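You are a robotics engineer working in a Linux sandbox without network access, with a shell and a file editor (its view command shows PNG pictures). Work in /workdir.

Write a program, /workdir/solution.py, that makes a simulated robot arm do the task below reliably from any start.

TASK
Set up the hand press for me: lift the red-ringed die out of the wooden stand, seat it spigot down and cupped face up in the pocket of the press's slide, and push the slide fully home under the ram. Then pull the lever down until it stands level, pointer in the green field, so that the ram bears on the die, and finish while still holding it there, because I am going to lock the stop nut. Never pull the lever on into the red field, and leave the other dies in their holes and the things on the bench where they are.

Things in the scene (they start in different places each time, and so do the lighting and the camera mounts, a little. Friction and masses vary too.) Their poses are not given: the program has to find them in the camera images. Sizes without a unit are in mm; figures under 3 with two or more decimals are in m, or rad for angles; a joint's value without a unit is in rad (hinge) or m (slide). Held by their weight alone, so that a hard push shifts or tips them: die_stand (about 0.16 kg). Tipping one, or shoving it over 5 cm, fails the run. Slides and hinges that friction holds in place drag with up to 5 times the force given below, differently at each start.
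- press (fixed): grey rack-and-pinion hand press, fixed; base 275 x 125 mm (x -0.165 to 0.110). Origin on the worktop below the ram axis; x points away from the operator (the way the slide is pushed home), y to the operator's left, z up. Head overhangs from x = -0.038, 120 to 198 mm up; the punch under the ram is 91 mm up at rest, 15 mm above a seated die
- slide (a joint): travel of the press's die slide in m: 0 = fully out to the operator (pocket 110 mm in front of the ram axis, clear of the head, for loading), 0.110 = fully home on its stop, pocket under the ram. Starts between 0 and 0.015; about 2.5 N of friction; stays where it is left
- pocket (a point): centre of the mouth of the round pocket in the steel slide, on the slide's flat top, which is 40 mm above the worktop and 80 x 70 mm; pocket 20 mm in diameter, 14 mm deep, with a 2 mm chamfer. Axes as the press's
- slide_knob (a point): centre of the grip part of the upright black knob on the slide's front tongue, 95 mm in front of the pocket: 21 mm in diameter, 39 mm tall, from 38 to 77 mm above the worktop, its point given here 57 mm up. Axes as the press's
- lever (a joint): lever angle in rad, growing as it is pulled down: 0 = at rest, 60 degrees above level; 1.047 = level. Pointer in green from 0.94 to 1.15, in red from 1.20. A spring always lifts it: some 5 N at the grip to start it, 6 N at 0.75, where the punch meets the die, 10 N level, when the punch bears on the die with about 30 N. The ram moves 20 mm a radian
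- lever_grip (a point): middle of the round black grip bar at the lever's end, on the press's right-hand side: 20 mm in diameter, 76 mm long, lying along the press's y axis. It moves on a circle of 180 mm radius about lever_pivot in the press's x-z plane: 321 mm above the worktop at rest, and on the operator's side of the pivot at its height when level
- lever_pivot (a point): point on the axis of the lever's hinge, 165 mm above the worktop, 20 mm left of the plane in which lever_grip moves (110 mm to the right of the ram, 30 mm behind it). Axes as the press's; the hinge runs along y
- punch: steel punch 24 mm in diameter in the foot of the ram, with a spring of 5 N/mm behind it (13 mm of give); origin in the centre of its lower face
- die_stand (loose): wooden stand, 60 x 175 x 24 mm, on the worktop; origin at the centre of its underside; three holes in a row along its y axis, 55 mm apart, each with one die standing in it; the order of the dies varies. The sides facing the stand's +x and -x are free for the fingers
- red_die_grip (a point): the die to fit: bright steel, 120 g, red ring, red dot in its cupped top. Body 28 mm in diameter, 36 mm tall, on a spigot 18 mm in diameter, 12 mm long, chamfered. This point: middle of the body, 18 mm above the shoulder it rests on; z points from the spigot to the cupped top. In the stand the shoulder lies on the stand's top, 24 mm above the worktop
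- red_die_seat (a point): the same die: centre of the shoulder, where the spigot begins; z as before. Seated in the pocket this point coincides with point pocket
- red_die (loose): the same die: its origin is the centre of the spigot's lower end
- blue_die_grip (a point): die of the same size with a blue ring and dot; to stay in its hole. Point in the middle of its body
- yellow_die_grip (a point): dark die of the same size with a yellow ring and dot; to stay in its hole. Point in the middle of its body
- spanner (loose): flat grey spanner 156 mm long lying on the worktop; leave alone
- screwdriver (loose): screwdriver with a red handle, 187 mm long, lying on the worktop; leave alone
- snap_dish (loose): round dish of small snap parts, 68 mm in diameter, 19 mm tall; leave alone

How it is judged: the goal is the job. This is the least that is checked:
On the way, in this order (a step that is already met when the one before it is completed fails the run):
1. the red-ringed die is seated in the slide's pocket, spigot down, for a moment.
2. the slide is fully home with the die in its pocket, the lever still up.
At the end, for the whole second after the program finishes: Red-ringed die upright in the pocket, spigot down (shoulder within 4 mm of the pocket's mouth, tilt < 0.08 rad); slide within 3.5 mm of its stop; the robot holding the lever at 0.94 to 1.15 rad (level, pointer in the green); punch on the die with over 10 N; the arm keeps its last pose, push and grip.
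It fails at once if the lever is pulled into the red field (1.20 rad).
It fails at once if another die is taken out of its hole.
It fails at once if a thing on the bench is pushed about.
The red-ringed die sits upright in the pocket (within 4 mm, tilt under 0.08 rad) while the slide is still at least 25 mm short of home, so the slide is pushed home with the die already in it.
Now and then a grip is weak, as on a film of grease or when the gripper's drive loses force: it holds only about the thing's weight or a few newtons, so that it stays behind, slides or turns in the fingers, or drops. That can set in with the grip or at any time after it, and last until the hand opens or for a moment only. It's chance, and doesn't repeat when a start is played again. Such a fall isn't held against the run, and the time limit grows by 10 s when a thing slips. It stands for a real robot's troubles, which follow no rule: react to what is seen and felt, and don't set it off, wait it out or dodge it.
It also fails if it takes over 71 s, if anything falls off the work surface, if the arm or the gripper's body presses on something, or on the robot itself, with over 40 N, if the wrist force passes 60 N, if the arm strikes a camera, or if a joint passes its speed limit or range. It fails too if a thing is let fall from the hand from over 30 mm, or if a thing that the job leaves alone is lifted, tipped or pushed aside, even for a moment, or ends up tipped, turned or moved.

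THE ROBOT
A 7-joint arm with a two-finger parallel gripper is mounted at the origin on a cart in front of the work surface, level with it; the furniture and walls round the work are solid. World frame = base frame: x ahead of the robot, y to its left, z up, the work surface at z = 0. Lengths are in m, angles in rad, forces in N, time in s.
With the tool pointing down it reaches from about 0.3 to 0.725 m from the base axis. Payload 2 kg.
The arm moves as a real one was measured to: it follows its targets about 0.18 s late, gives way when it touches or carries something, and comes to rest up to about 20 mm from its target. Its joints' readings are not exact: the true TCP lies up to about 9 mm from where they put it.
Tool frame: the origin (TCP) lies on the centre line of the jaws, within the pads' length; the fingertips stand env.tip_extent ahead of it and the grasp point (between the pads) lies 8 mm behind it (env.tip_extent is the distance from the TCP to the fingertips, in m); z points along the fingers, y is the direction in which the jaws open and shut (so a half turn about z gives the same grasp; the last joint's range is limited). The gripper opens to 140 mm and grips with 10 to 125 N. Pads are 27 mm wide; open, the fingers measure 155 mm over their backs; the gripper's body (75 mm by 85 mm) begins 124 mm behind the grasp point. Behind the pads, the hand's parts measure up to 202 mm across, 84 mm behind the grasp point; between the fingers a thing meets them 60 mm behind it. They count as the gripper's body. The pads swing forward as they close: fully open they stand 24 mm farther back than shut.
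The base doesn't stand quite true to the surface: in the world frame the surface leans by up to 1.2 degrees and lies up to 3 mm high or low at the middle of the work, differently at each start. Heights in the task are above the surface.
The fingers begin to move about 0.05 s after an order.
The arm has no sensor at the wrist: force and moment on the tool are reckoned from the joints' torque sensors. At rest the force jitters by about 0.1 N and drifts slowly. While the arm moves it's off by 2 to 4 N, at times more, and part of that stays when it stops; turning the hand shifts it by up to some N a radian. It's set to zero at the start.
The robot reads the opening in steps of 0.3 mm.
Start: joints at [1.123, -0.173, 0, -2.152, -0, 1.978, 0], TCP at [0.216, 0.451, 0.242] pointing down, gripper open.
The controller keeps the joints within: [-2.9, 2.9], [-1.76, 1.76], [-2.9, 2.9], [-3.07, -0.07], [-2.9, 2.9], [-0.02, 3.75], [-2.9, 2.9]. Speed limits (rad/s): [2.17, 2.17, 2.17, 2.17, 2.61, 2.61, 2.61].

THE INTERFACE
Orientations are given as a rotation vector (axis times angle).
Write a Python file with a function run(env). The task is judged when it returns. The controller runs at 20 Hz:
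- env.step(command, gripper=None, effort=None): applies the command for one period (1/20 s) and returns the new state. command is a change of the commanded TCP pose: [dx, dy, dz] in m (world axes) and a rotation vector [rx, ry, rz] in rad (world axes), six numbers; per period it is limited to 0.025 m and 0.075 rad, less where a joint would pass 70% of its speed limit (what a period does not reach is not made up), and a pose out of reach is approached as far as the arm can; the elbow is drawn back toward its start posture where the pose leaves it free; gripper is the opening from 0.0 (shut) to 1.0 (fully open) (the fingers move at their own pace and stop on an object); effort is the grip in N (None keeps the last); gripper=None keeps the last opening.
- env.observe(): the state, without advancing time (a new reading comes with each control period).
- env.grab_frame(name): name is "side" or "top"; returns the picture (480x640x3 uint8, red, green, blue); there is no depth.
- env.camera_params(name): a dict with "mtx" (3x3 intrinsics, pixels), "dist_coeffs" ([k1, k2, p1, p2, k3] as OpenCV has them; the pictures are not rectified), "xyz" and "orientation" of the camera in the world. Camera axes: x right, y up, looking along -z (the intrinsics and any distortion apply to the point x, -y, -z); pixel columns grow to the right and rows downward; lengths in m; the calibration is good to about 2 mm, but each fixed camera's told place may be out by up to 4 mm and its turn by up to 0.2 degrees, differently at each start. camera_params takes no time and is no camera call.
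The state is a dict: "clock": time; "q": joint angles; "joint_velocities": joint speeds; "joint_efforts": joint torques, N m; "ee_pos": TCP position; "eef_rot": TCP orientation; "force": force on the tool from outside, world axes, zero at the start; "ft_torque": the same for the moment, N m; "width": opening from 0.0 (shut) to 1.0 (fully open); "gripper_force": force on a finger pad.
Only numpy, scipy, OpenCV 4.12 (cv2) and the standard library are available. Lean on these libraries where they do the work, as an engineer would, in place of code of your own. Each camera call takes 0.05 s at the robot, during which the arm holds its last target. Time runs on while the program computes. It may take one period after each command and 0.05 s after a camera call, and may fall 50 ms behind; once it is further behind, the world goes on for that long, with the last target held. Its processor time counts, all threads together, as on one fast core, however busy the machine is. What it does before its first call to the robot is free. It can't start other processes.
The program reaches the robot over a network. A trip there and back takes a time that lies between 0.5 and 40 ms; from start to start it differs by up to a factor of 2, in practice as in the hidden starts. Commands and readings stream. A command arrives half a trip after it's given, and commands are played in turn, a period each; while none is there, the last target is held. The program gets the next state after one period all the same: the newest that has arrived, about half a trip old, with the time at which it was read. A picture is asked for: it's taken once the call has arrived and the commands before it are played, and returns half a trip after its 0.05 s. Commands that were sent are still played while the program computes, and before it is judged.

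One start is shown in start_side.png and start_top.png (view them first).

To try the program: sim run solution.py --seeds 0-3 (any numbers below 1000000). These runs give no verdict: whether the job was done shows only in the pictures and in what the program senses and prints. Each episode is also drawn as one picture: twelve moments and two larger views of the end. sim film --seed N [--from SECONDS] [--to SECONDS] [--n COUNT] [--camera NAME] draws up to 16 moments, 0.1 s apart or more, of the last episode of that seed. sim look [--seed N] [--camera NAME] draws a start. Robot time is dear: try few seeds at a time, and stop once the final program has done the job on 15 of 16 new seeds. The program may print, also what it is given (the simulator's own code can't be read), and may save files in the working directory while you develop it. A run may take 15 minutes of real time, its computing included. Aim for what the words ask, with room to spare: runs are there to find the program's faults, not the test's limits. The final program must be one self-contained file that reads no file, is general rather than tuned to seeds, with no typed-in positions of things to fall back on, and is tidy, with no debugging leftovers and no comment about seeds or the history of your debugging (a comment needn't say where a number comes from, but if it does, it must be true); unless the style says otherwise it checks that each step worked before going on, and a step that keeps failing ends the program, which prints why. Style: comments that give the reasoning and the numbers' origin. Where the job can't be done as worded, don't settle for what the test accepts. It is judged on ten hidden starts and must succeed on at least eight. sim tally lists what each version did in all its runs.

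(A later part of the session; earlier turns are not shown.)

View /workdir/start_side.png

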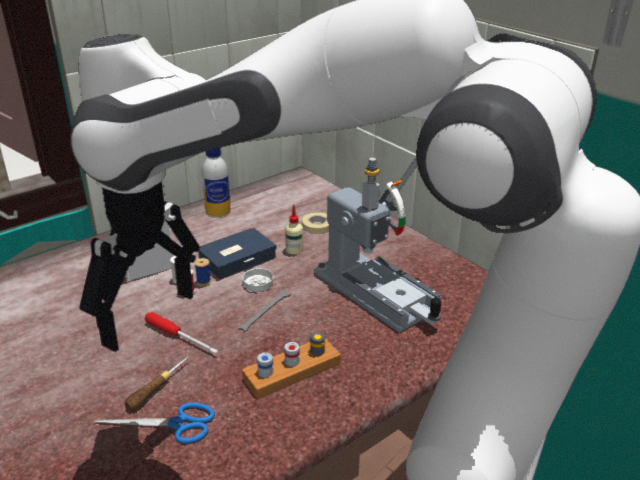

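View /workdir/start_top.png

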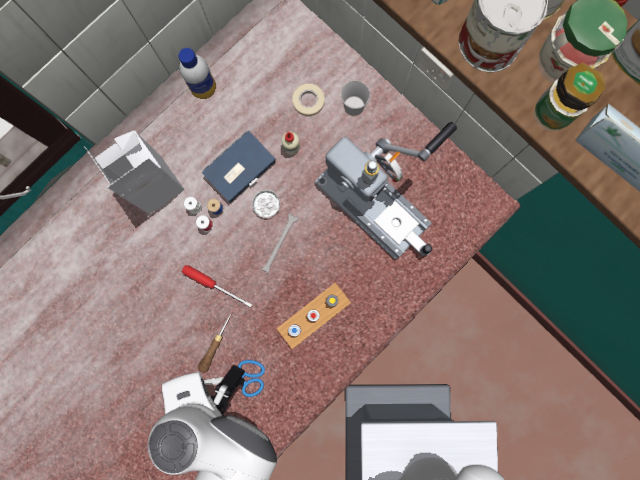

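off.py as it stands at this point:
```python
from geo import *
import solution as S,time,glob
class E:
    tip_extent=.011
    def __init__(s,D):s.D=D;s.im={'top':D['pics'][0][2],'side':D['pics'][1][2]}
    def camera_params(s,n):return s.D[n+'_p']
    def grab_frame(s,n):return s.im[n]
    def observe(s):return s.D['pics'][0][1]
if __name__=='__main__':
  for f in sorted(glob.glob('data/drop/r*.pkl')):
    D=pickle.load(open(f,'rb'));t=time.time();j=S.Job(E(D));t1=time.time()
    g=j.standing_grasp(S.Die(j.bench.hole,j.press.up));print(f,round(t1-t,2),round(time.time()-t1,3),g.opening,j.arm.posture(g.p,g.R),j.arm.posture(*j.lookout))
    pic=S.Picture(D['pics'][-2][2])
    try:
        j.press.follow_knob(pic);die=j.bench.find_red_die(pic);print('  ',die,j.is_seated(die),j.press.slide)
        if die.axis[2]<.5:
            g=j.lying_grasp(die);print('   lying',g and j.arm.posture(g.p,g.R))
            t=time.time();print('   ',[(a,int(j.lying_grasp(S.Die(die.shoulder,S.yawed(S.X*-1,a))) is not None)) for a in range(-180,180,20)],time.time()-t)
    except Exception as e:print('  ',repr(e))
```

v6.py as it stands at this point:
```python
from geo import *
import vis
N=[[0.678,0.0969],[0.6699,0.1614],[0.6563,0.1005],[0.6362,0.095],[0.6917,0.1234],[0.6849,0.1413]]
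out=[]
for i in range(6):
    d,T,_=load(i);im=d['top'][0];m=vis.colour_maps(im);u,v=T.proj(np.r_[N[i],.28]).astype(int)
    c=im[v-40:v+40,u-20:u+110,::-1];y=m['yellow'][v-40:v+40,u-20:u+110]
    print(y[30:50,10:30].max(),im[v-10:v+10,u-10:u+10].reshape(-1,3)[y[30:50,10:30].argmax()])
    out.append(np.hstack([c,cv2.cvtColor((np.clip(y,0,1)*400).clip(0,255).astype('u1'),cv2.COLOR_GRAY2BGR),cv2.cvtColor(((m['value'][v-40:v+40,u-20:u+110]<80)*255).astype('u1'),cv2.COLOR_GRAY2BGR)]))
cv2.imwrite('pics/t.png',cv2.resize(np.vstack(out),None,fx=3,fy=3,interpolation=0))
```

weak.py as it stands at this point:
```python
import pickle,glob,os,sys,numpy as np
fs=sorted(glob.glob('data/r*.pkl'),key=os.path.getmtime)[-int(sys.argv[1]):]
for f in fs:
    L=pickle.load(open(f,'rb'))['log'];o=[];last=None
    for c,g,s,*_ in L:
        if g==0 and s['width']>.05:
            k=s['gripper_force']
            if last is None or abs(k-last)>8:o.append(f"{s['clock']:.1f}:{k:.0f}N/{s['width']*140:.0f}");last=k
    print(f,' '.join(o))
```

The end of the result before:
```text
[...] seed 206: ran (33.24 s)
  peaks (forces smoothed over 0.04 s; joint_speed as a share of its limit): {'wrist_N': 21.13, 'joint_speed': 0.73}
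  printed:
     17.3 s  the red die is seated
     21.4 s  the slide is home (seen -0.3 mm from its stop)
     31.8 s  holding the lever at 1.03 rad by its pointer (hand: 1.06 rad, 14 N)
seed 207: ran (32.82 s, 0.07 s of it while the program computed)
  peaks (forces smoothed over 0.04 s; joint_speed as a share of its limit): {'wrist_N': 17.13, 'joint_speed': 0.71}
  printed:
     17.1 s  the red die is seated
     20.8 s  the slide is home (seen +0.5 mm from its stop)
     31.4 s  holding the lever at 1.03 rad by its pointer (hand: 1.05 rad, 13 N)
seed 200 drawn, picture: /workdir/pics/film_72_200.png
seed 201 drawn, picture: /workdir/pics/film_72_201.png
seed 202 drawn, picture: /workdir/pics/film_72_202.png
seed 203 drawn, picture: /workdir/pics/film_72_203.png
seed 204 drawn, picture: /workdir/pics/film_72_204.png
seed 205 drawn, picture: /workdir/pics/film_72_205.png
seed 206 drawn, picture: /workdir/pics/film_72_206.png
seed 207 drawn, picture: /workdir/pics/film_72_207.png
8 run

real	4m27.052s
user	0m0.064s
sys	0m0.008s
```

```bash
cd /workdir; cat > ends.py <<'E'
import cv2,glob,sys,numpy as np,os
o=[]
for s in range(int(sys.argv[1]),int(sys.argv[2])+1):
    im=cv2.imread(sorted(glob.glob(f'pics/film_*_{s}.png'),key=os.path.getmtime)[-1])[675:]
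    im=(255*(im/255)**.7).astype('u1')
    a=np.hstack([cv2.resize(im[100:350,160:480],(500,420),interpolation=cv2.INTER_CUBIC),cv2.resize(im[140:320,880:1040],(420,420),interpolation=cv2.INTER_CUBIC)]);cv2.putText(a,str(s),(5,25),0,.8,(0,255,255),2);o.append(a)
cv2.imwrite('pics/t.png',np.vstack([np.hstack(o[i:i+2]) for i in range(0,len(o),2)]))
E
python3 ends.py 200 207
```

View /workdir/pics/t.png

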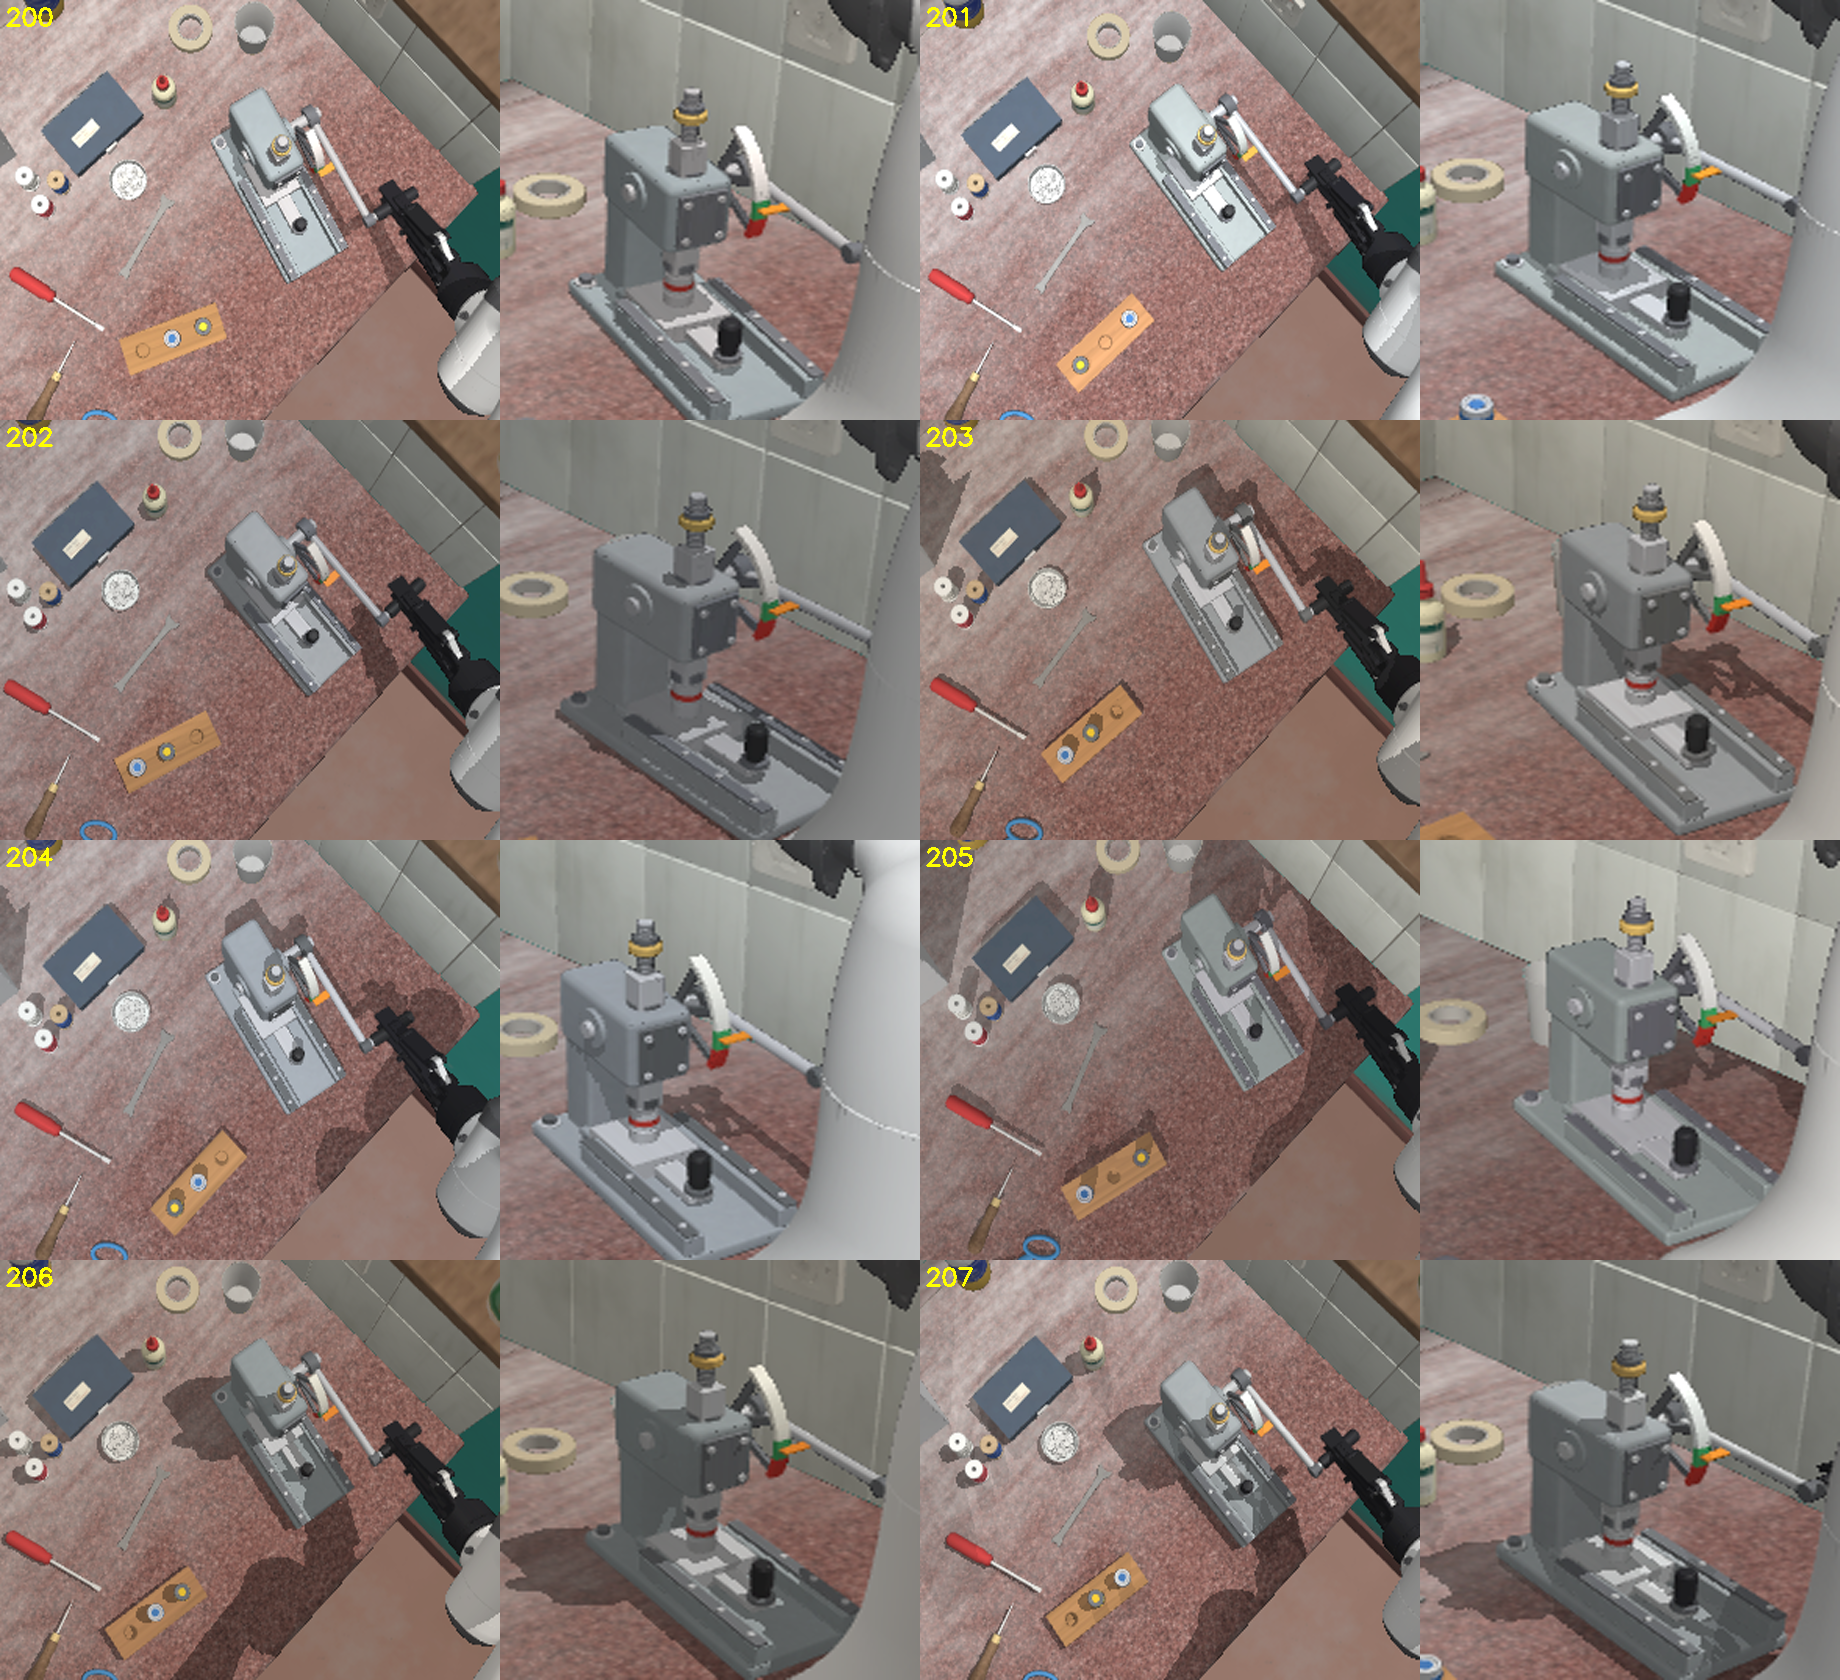

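```bash
cd /workdir; cat > o5.py <<'E'
from off import *
for f in sorted(glob.glob('data/r*.pkl')):
    D=pickle.load(open(f,'rb'));a=S.Picture(D['pics'][0][2]);b=S.Picture(D['pics'][-2][2]);j=S.Job(E(D));o=[]
    for c,d in zip(('blue','yellow'),j.bench.dots[1:]):
        uv=b.spot_near(c,j.top.project(d));o.append(None if uv is None else round(1e3*np.linalg.norm(j.top.at_height(uv,d[2])-d),1))
    print(f[6:-4],*o,end=' | ')
E
python3 o5.py; echo; awk 'length>120' solution.py; python3 -m pyflakes solution.py 2>&1 | head -3; sed -n '/^class Job/,$p' solution.py
```

```text
10740 0.1 0.0 | 17127 1.5 0.1 | 19455 2.0 1.1 | 25094 1.0 0.5 | 46338 0.3 1.9 | 48699 0.1 0.2 | 51394 0.0 0.5 | 53041 2.1 1.6 | 58584 0.0 0.3 | 6532 0.5 0.4 | 66547 0.8 0.2 | 74041 0.3 0.2 | 81365 0.0 0.1 | 86481 0.7 0.1 | 89532 0.4 1.2 | 89714 1.2 1.4 | 90219 0.2 0.3 | 90351 0.2 0.6 | 91956 0.7 0.6 | 98249 0.5 0.4 | 
class Job:
    def __init__(self, env):
        self.tip = env.tip_extent
        self.arm = Arm(env)
        self.lookout = self.arm.p, self.arm.R  # from the start pose the arm hides none of the work
        self.top, self.side = Camera(env, "top"), Camera(env, "side")
        picture = self.top.look()
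        self.press = Press(self.top, picture)
        self.bench = Bench(self.press, picture)
        self.side_shift = self.register_side()
        self.offset = np.zeros(3)
        self.held_width = 2 * DIE_RADIUS
        self.dot_in_hand = self.axis_in_hand = self.give = None

    def say(self, text):
        print(f"{self.arm.clock:5.1f} s  {text}")

    def register_side(self):
        """The pixel shift that makes the side camera agree with the top one about the dies' dots."""
        picture, shifts = self.side.look(), []
        for colour, expected in zip(("blue", "yellow"), self.side.project(self.bench.dots[1:])):
            uv = picture.spot_near(colour, expected)
            if uv is not None:
                shifts.append(uv - expected)
        return np.mean(shifts, 0) if shifts else None

    def sight_fingers(self):
        """Correct the offset by where the cameras see the fingertips."""
        arm = self.arm
        tcp = arm.p - self.offset
        tip = self.tip - 0.024 * (arm.gap / JAW_SPAN) ** 2.5  # the pads swing back on an arc, 24 mm in all
        rows, shifts = [30 * np.eye(3)], [np.zeros(3)]  # a weak pull to no change, for what is not seen
        for camera, known in ((self.top, np.zeros(2)), (self.side, self.side_shift)):
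            shift = None if known is None else camera.finger_shift(tcp, arm.R, arm.gap, tip, known)
            if shift is not None:
                rows.append(camera.jacobian(tcp))
                shifts.append(shift)
            elif camera is self.top:
                return self.say("the fingertips are unclear from above; going by the arm's readings")
        self.offset = self.offset - np.linalg.lstsq(np.vstack(rows), np.concatenate(shifts), rcond=None)[0]

    def leaning(self, heading, lean, flip=1):
        """The hand with its fingers pointing down and toward heading, and its jaws level."""
        up = self.press.up
        right = unit(np.cross(heading, up))
        return frame(np.sin(lean) * np.cross(up, right) - np.cos(lean) * up, flip * right)

    def feasible(self, grasp):
        return (self.bench.has_room(grasp) and self.arm.posture(grasp.p, grasp.R) is not None
                and self.arm.posture(grasp.p + 0.08 * Z, grasp.R) is not None)

    # ---- step 1: the die into the pocket

    def load_die(self):
        """Seat the die, fetching it again from wherever it ends up if it slips."""
        die = Die(self.bench.hole, self.press.up)
        self.hover(self.standing_grasp(die))
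        self.sight_fingers()
        for _ in range(4):
            try:
                if not self.is_seated(die):
                    self.pick(die)
                    self.seat()
                self.go_behind_knob()
                self.check_seated()
                return self.say("the red die is seated")
            except Setback as why:
                self.say(f"{why}; looking for the die")
                die = self.look_for_die()
        raise Failure("the red die could not be seated in four tries")

    def is_seated(self, die):
        return np.linalg.norm(die.shoulder - self.press.pocket()) < 0.003

    def look_for_die(self):
        arm = self.arm
        arm.relax(arm.bias)
        arm.jaws(self.held_width + 0.02)
        arm.move(flat(arm.goal) + max(arm.goal[2], 0.16) * Z)  # over the knob and the other dies
        arm.swing(*self.lookout)
        picture = self.top.look()
        self.press.follow_knob(picture)
        return self.bench.find_red_die(picture)

    def check_held(self):
        # The pads read 1 to 3 mm under a thing's size, the more the harder they squeeze.
        if not -0.006 < self.arm.gap - self.held_width < 0.003:
            raise Setback("the die is not between the fingers")

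    def hover(self, grasp):
        """Go over a grasp, with the fingertips above both it and the dies in the stand."""
        rise = max(0.095 - self.press.local(grasp.p)[2], 0.05)
        self.arm.order_jaws(grasp.opening)
        self.arm.swing(grasp.p + rise * self.press.up + self.offset, grasp.R)
        self.arm.settle(0.002)

    def take(self, grasp, width, feel_floor):
        """Come down on a grasp and close on a thing this wide; feel_floor finds the height by touch."""
        arm, up = self.arm, self.press.up
        self.hover(grasp)
        if feel_floor:
            arm.move(grasp.p + 0.012 * up + self.offset, speed=0.07)
            arm.settle(0.002, 0.6)
            floor = arm.press_on(-up, 0.02, 4)
            arm.move(grasp.p + self.offset + ((floor - grasp.p - self.offset) @ up + 0.0025) * up)
        else:
            arm.move(grasp.p + self.offset, speed=0.07)
        arm.settle(0.0012)
        arm.jaws(0, DIE_EFFORT)
        self.held_width = width
        self.check_held()
        arm.stay()

    def pick(self, die):
        """Take the die so that it can be held upright, and lift it clear."""
        arm, up = self.arm, self.press.up
        standing = die.axis @ up > 0.5
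        if standing:
            grasp = self.standing_grasp(die)
        else:
            if self.lying_grasp(die) is None:
                die = self.lay_in_the_open(die)
            grasp = self.lying_grasp(die)
            if grasp is None:
                raise Setback("the die has rolled away from where it was laid")
        self.take(grasp, 2 * DIE_RADIUS, feel_floor=not standing)
        # The jaws centre the die between them; across the pads it stays as it was.
        self.axis_in_hand = unit(arm.R.T @ die.axis * [1, 0, 1])
        self.dot_in_hand = arm.R.T @ (die.shoulder + DOT * die.axis + self.offset - arm.p) * [1, 0, 1]
        # At 115 mm the spigot passes 20 mm over the other dies.
        rise = max(0.115 - self.press.local(grasp.p)[2], 0.04)
        arm.move(arm.goal + rise * up, speed=0.09, check=self.check_held)

    def standing_grasp(self, die):
        """Jaws across the stand's row if there is room. 21 mm up, the fingertips clear the stand by 6."""
        first = self.bench.row
        for heading in [first] + [yawed(self.press.ahead, a) for a in (0, -30, 30, -60, 60, -90)]:
            for opening in (0.060, 0.042):
                grasp = Grasp(die.shoulder + 0.021 * die.axis, self.leaning(heading, LEAN), opening)
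                if self.feasible(grasp):
                    return grasp
        raise Failure("there is no room for the fingers round the red die")

    def lying_grasp(self, die):
        """Fingers at 45 degrees toward the spigot: then they are at 45 degrees when it stands, too."""
        # The fingertips' lower corners are 17 mm below the TCP; this keeps them 2.5 mm off the floor,
        # and 6 mm off the slide once the die is seated.
        p = die.shoulder + 0.023 * die.axis + (0.020 - DIE_RADIUS) * self.press.up
        grasps = (Grasp(p, self.leaning(-die.axis, np.pi / 4, flip), 0.046) for flip in (-1, 1))
        return next(filter(self.feasible, grasps), None)

    def plan_to_lay(self, die):
        """A grasp for a lying die, its width, a place between stand and press, and the hand's pose there."""
        press, up = self.press, self.press.up
        middle = (self.bench.centre + 0.0875 * self.bench.row + press.point([-0.11, 0.0625, 0])) / 2
        middle = middle + (DIE_RADIUS - press.local(middle)[2]) * up
        # The spigot toward the far side, so that the hand can lean toward the robot to take it again.
        places = [Die(middle + ahead * press.ahead, unit(np.cross(up, yawed(press.left, angle))))
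                  for ahead in (0, 0.025) for angle in (30, -40, 50, -60)]
        places = list(filter(self.lying_grasp, places))
        # Take it across the body, or end to end if its side lies against something.
        ways = [(0.016, 0, 2 * DIE_RADIUS), (0.012, 90, DIE_BODY + SPIGOT)]
        for (along, angle, width), lean, flip in itertools.product(ways, (0, 0.35, -0.35, 0.75, -0.75), (1, -1)):
            reach = self.tip * np.cos(lean) + PAD_WIDTH / 2 * np.sin(abs(lean))  # of the tips below the TCP
            grasp = Grasp(die.shoulder + along * die.axis + (reach + 0.0025 - DIE_RADIUS) * up,
                          self.leaning(yawed(die.axis, angle), lean, flip), width + 0.014)
            for place in places if self.feasible(grasp) else []:
                carry = frame(up, place.axis) @ frame(up, die.axis).T
                down = Grasp(place.shoulder + carry @ (grasp.p - die.shoulder), carry @ grasp.R, grasp.opening)
                if self.feasible(down):
                    return grasp, width, place, down
        raise Failure("there is no room for the fingers round the fallen red die")

    def lay_in_the_open(self, die):
        """Move a lying die that cannot be stood up from where it is, and find it again."""
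        arm, up = self.arm, self.press.up
        grasp, width, place, down = self.plan_to_lay(die)
        self.say("the die lies awkwardly; laying it in the open first")
        self.take(grasp, width, feel_floor=True)
        arm.move(flat(arm.goal) + 0.105 * Z, check=self.check_held)
        arm.swing(flat(down.p + self.offset) + 0.105 * Z, down.R, check=self.check_held)
        arm.move(down.p + 0.012 * up + self.offset, speed=0.15, check=self.check_held)
        arm.settle(0.003, 0.6)
        arm.press_on(-up, 0.02, 4)
        arm.jaws(grasp.opening)
        arm.move(arm.goal + 0.08 * up)
        # It may roll when let go, so look again from where the hand will come down on it.
        self.hover(self.lying_grasp(place))
        return self.bench.find_red_die(self.top.look())

    def red_dot(self, expected):
        """Where the red dot is, taken to be at the expected height; None if it is not seen there."""
        uv = self.top.look().spot_near("red", self.top.project(expected))
        return None if uv is None else self.top.at_height(uv, expected[2])

    def seat(self):
        """Bring the held die over the pocket, aim by its dot, press it in and let go."""
        arm, press, up = self.arm, self.press, self.press.up
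        seated = press.pocket() + DOT * up
        # The hand leans away from the press's head. A die picked up lying makes it lean by 45 degrees;
        # turning it 38 degrees from the line to the robot then keeps the wrist bent.
        was_standing = -self.axis_in_hand[2] > np.cos(np.radians(35))
        heading = press.ahead if was_standing else yawed(flat(seated), 38)
        R = frame(up, np.sign(self.axis_in_hand[0]) * np.cross(heading, up)) @ frame(self.axis_in_hand, Y).T

        def tcp(height):
            return seated + height * up - R @ self.dot_in_hand + self.offset

        (arm.move if was_standing else arm.swing)(tcp(0.055), R, check=self.check_held)
        arm.move(tcp(0.036), speed=0.06, check=self.check_held)
        arm.settle(0.002)
        expected = arm.p + arm.R @ self.dot_in_hand - self.offset
        dot = self.red_dot(expected)
        if dot is not None:
            self.offset = self.offset + expected - dot
        for _ in range(3):
            arm.move(tcp(2 * SPIGOT), speed=0.06, check=self.check_held)
            arm.settle(0.0015, 0.8)
            height = (arm.press_on(-up, 0.04, 5) - tcp(0)) @ up
            self.check_held()
            dot = self.red_dot(seated)
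            # Stopping high means that the spigot stands on the slide or that the die has slid down in
            # the fingers. The chamfers catch about 4 mm, so a dot nearer than 3 mm means the latter.
            if dot is None or np.linalg.norm(dot - seated) < (0.005 if height < 0.005 else 0.003):
                break
            self.say(f"the spigot missed the pocket by {1000 * np.linalg.norm(dot - seated):.0f} mm; aiming again")
            standing = self.top.at_height(self.top.project(dot), seated[2] + SPIGOT)
            self.dot_in_hand = arm.R.T @ (standing + self.offset - arm.p)
        arm.jaws(0.05)
        arm.move(arm.goal + 0.055 * up - 0.02 * press.ahead, speed=0.15)

    def check_seated(self):
        """With the hand out of the way, see that the dot is over the pocket and as low as it should be."""
        picture = self.top.look()
        self.press.follow_knob(picture)  # seating the die may have nudged the slide
        seated = self.press.pocket() + DOT * self.press.up
        uv = picture.spot_near("red", self.top.project(seated))
        if uv is None or np.linalg.norm(self.top.at_height(uv, seated[2]) - seated) > 0.003:
            raise Setback("the die is not in the pocket")
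        if self.side_shift is not None:  # a die perched on its spigot shows 5 pixels higher
            expected = self.side.project(seated) + self.side_shift
            uv = self.side.look().spot_near("red", expected)
            if uv is not None and expected[1] - uv[1] > 3:
                raise Setback("the die has not gone down into the pocket")

    # ---- step 2: the slide home

    def go_behind_knob(self):
        """Shut fingers, their 27 mm width across the slide's way, make a flat pusher for the round knob."""
        arm, press = self.arm, self.press
        R = frame(np.sin(LEAN) * press.ahead - np.cos(LEAN) * press.up, -press.ahead)
        behind = press.slide - SLIDE_TRAVEL - KNOB_AHEAD - 0.04
        arm.swing(press.point([behind, 0, 0.115]) + self.offset, R)
        arm.order_jaws(0, DIE_EFFORT)
        arm.move(press.point([behind, 0, PUSH_Z]) + self.offset, speed=0.12)
        arm.settle(0.003, 0.6)

    def push_slide(self):
        arm, press = self.arm, self.press
        # The leaning fingers touch the knob 10 mm ahead of the TCP.
        home = press.point([-KNOB_AHEAD - KNOB_RADIUS - 0.010, 0, PUSH_Z]) + self.offset
        for force in (15, 20, 25):  # the slide drags with up to 12.5 N
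            way = (home - arm.p) @ press.ahead
            arm.press_on(press.ahead, way + 0.01, force, brisk_for=way - 0.025)  # no jolt at the stop
            arm.move(arm.goal - 0.075 * press.ahead + 0.03 * press.up, speed=0.15)
            press.follow_knob(self.top.look())
            short = SLIDE_TRAVEL - press.slide
            if short < 0.0022:  # the knob is found to about 1 mm
                return self.say(f"the slide is home (seen {1000 * short:+.1f} mm from its stop)")
            self.say(f"the slide is {1000 * short:.1f} mm short of home")
            self.go_behind_knob()
        raise Failure("the slide does not go home")

    # ---- step 3: the lever level

    def lever_pose(self, angle):
        """The hand on the bar, with the upper pad bearing the lever's spring on its face."""
        press = self.press
        lean = np.radians(40 + 15 * angle / LEVEL)
        jaw = np.cos(lean) * press.ahead + np.sin(lean) * press.up
        # 30 degrees off the line from the robot keeps the wrist bent, and off the wall beside the press.
        heading = yawed(flat(press.on_lever(0)), 30)
        R = frame(np.cross(np.cross(Z, heading), jaw), -jaw)
        return press.on_lever(angle) + 0.015 * R[:, 2] + self.offset, R  # bar 26 mm behind the tips

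    def felt_angle(self):
        """The lever's angle at which its bar lies midway between the pads, wherever along them."""
        arm = self.arm
        return optimize.minimize_scalar(
            lambda a: ((self.press.on_lever(a) + self.offset - arm.p) @ arm.R[:, 1]) ** 2,
            bounds=(-0.3, 1.5), method="bounded").x

    def sight_dial(self):
        """The pixel shift of the dial's green field in the side picture; None if the arm hides it."""
        expected = self.side.project(self.press.on_lever(GREEN_MIDDLE, DIAL_RADIUS, DIAL_Y))
        uv = self.side.look().spot_near("green", expected)
        return None if uv is None else uv - expected

    def seen_angle(self, shift):
        """The angle that the orange pointer shows against the green field; None if it is hidden."""
        if shift is None:
            return None
        picture = self.side.look()
        orange = np.float32((picture.yellow > 0.22) & (picture.green < -0.15) & (picture.saturation > 0.6))
        angles = np.arange(0.6, 1.4, 0.01)
        pointers = self.press.on_lever(angles[:, None], POINTER_RADIUS, np.linspace(-0.052, -0.068, 6))
        hits = self.side.sample(orange, pointers, shift).mean(1)
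        return hits @ angles / hits.sum() if hits.max() > 0.4 else None

    def lead_lever(self, angle, free):
        """One period with the lever's goal at angle; free is the force reading of the empty hand."""
        p, R = self.lever_pose(angle)
        # Give 1 mm per N to forces along the pads, so that hand and hinge do not fight over the arc.
        # Smoothed over half a second: with the arm's lag, a quicker answer would chatter.
        load = self.arm.felt - free
        self.give += 0.1 * (0.001 * (load - (load @ R[:, 1]) * R[:, 1]) - self.give)
        self.arm.tick(p + self.give, R)

    def pull_lever(self, free, shift):
        arm = self.arm

        def lead(angle):
            self.lead_lever(angle, free)
            if abs(arm.gap - BAR_DIAMETER) > 0.007:
                raise Setback("the fingers have lost their hold on the lever")
            if np.linalg.norm(arm.felt - free) > 32:
                raise Setback("the lever is blocked")

        # The hand gives way to the spring and so trails its goal: it nears level from above, slowly.
        for u in ease(4.0):
            lead(u * LEVEL)
        goal, last = LEVEL, np.inf
        for _ in range(12):
            for _ in range(10):
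                lead(goal)
            felt, seen = self.felt_angle(), self.seen_angle(shift)
            # The pointer decides, unless it is so far from the hand's own account as to be misread.
            by_pointer = seen is not None and abs(seen - felt) < 0.1
            angle = seen if by_pointer else felt
            if abs(angle - LEVEL) < 0.025 and abs(felt - last) < 0.012:
                return self.say(f"holding the lever at {angle:.2f} rad by {'its pointer' if by_pointer else 'feel'}"
                                f" (hand: {felt:.2f} rad, {np.linalg.norm(arm.felt - free):.0f} N)")
            goal, last = LEVEL + felt - angle, felt
        raise Setback("the lever does not come to rest level")

    def hold_lever(self):
        arm = self.arm
        for _ in range(3):
            p, R = self.lever_pose(0)
            arm.order_jaws(0.065)
            arm.move(p - 0.09 * R[:, 2], R)  # far enough back for the upper finger to pass the bar
            free, free_bias, self.give = arm.felt, arm.bias, np.zeros(3)
            try:
                arm.move(p, speed=0.12)
                arm.settle(0.002, 0.8)
                free, shift = arm.felt, self.sight_dial()
                arm.jaws(0, LEVER_EFFORT)
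                return self.pull_lever(free, shift)
            except Setback as why:
                self.say(f"{why}; taking a new hold")
            # Pulling on with gaping jaws would drive the lever into the red when they shut again.
            # So let it up first if it is still between them, and only then open the hand.
            if arm.opening == 0 and arm.gap > BAR_DIAMETER / 2:
                angle = np.clip(self.felt_angle(), 0, LEVEL)
                for u in ease(0.3 + 2 * angle):
                    arm.bias = arm.bias + 0.06 * (free_bias - arm.bias)
                    self.lead_lever((1 - u) * angle, free)
                arm.relax(free_bias)
                arm.jaws(0.065)
            arm.relax(free_bias)
            arm.move(arm.goal - 0.09 * arm.R[:, 2])
        raise Failure("the lever could not be held level in three tries")


def run(env):
    try:
        job = Job(env)
        job.load_die()
        job.push_slide()
        job.hold_lever()
    except (Failure, Setback) as why:
        print(f"Stopped: {why}")
```

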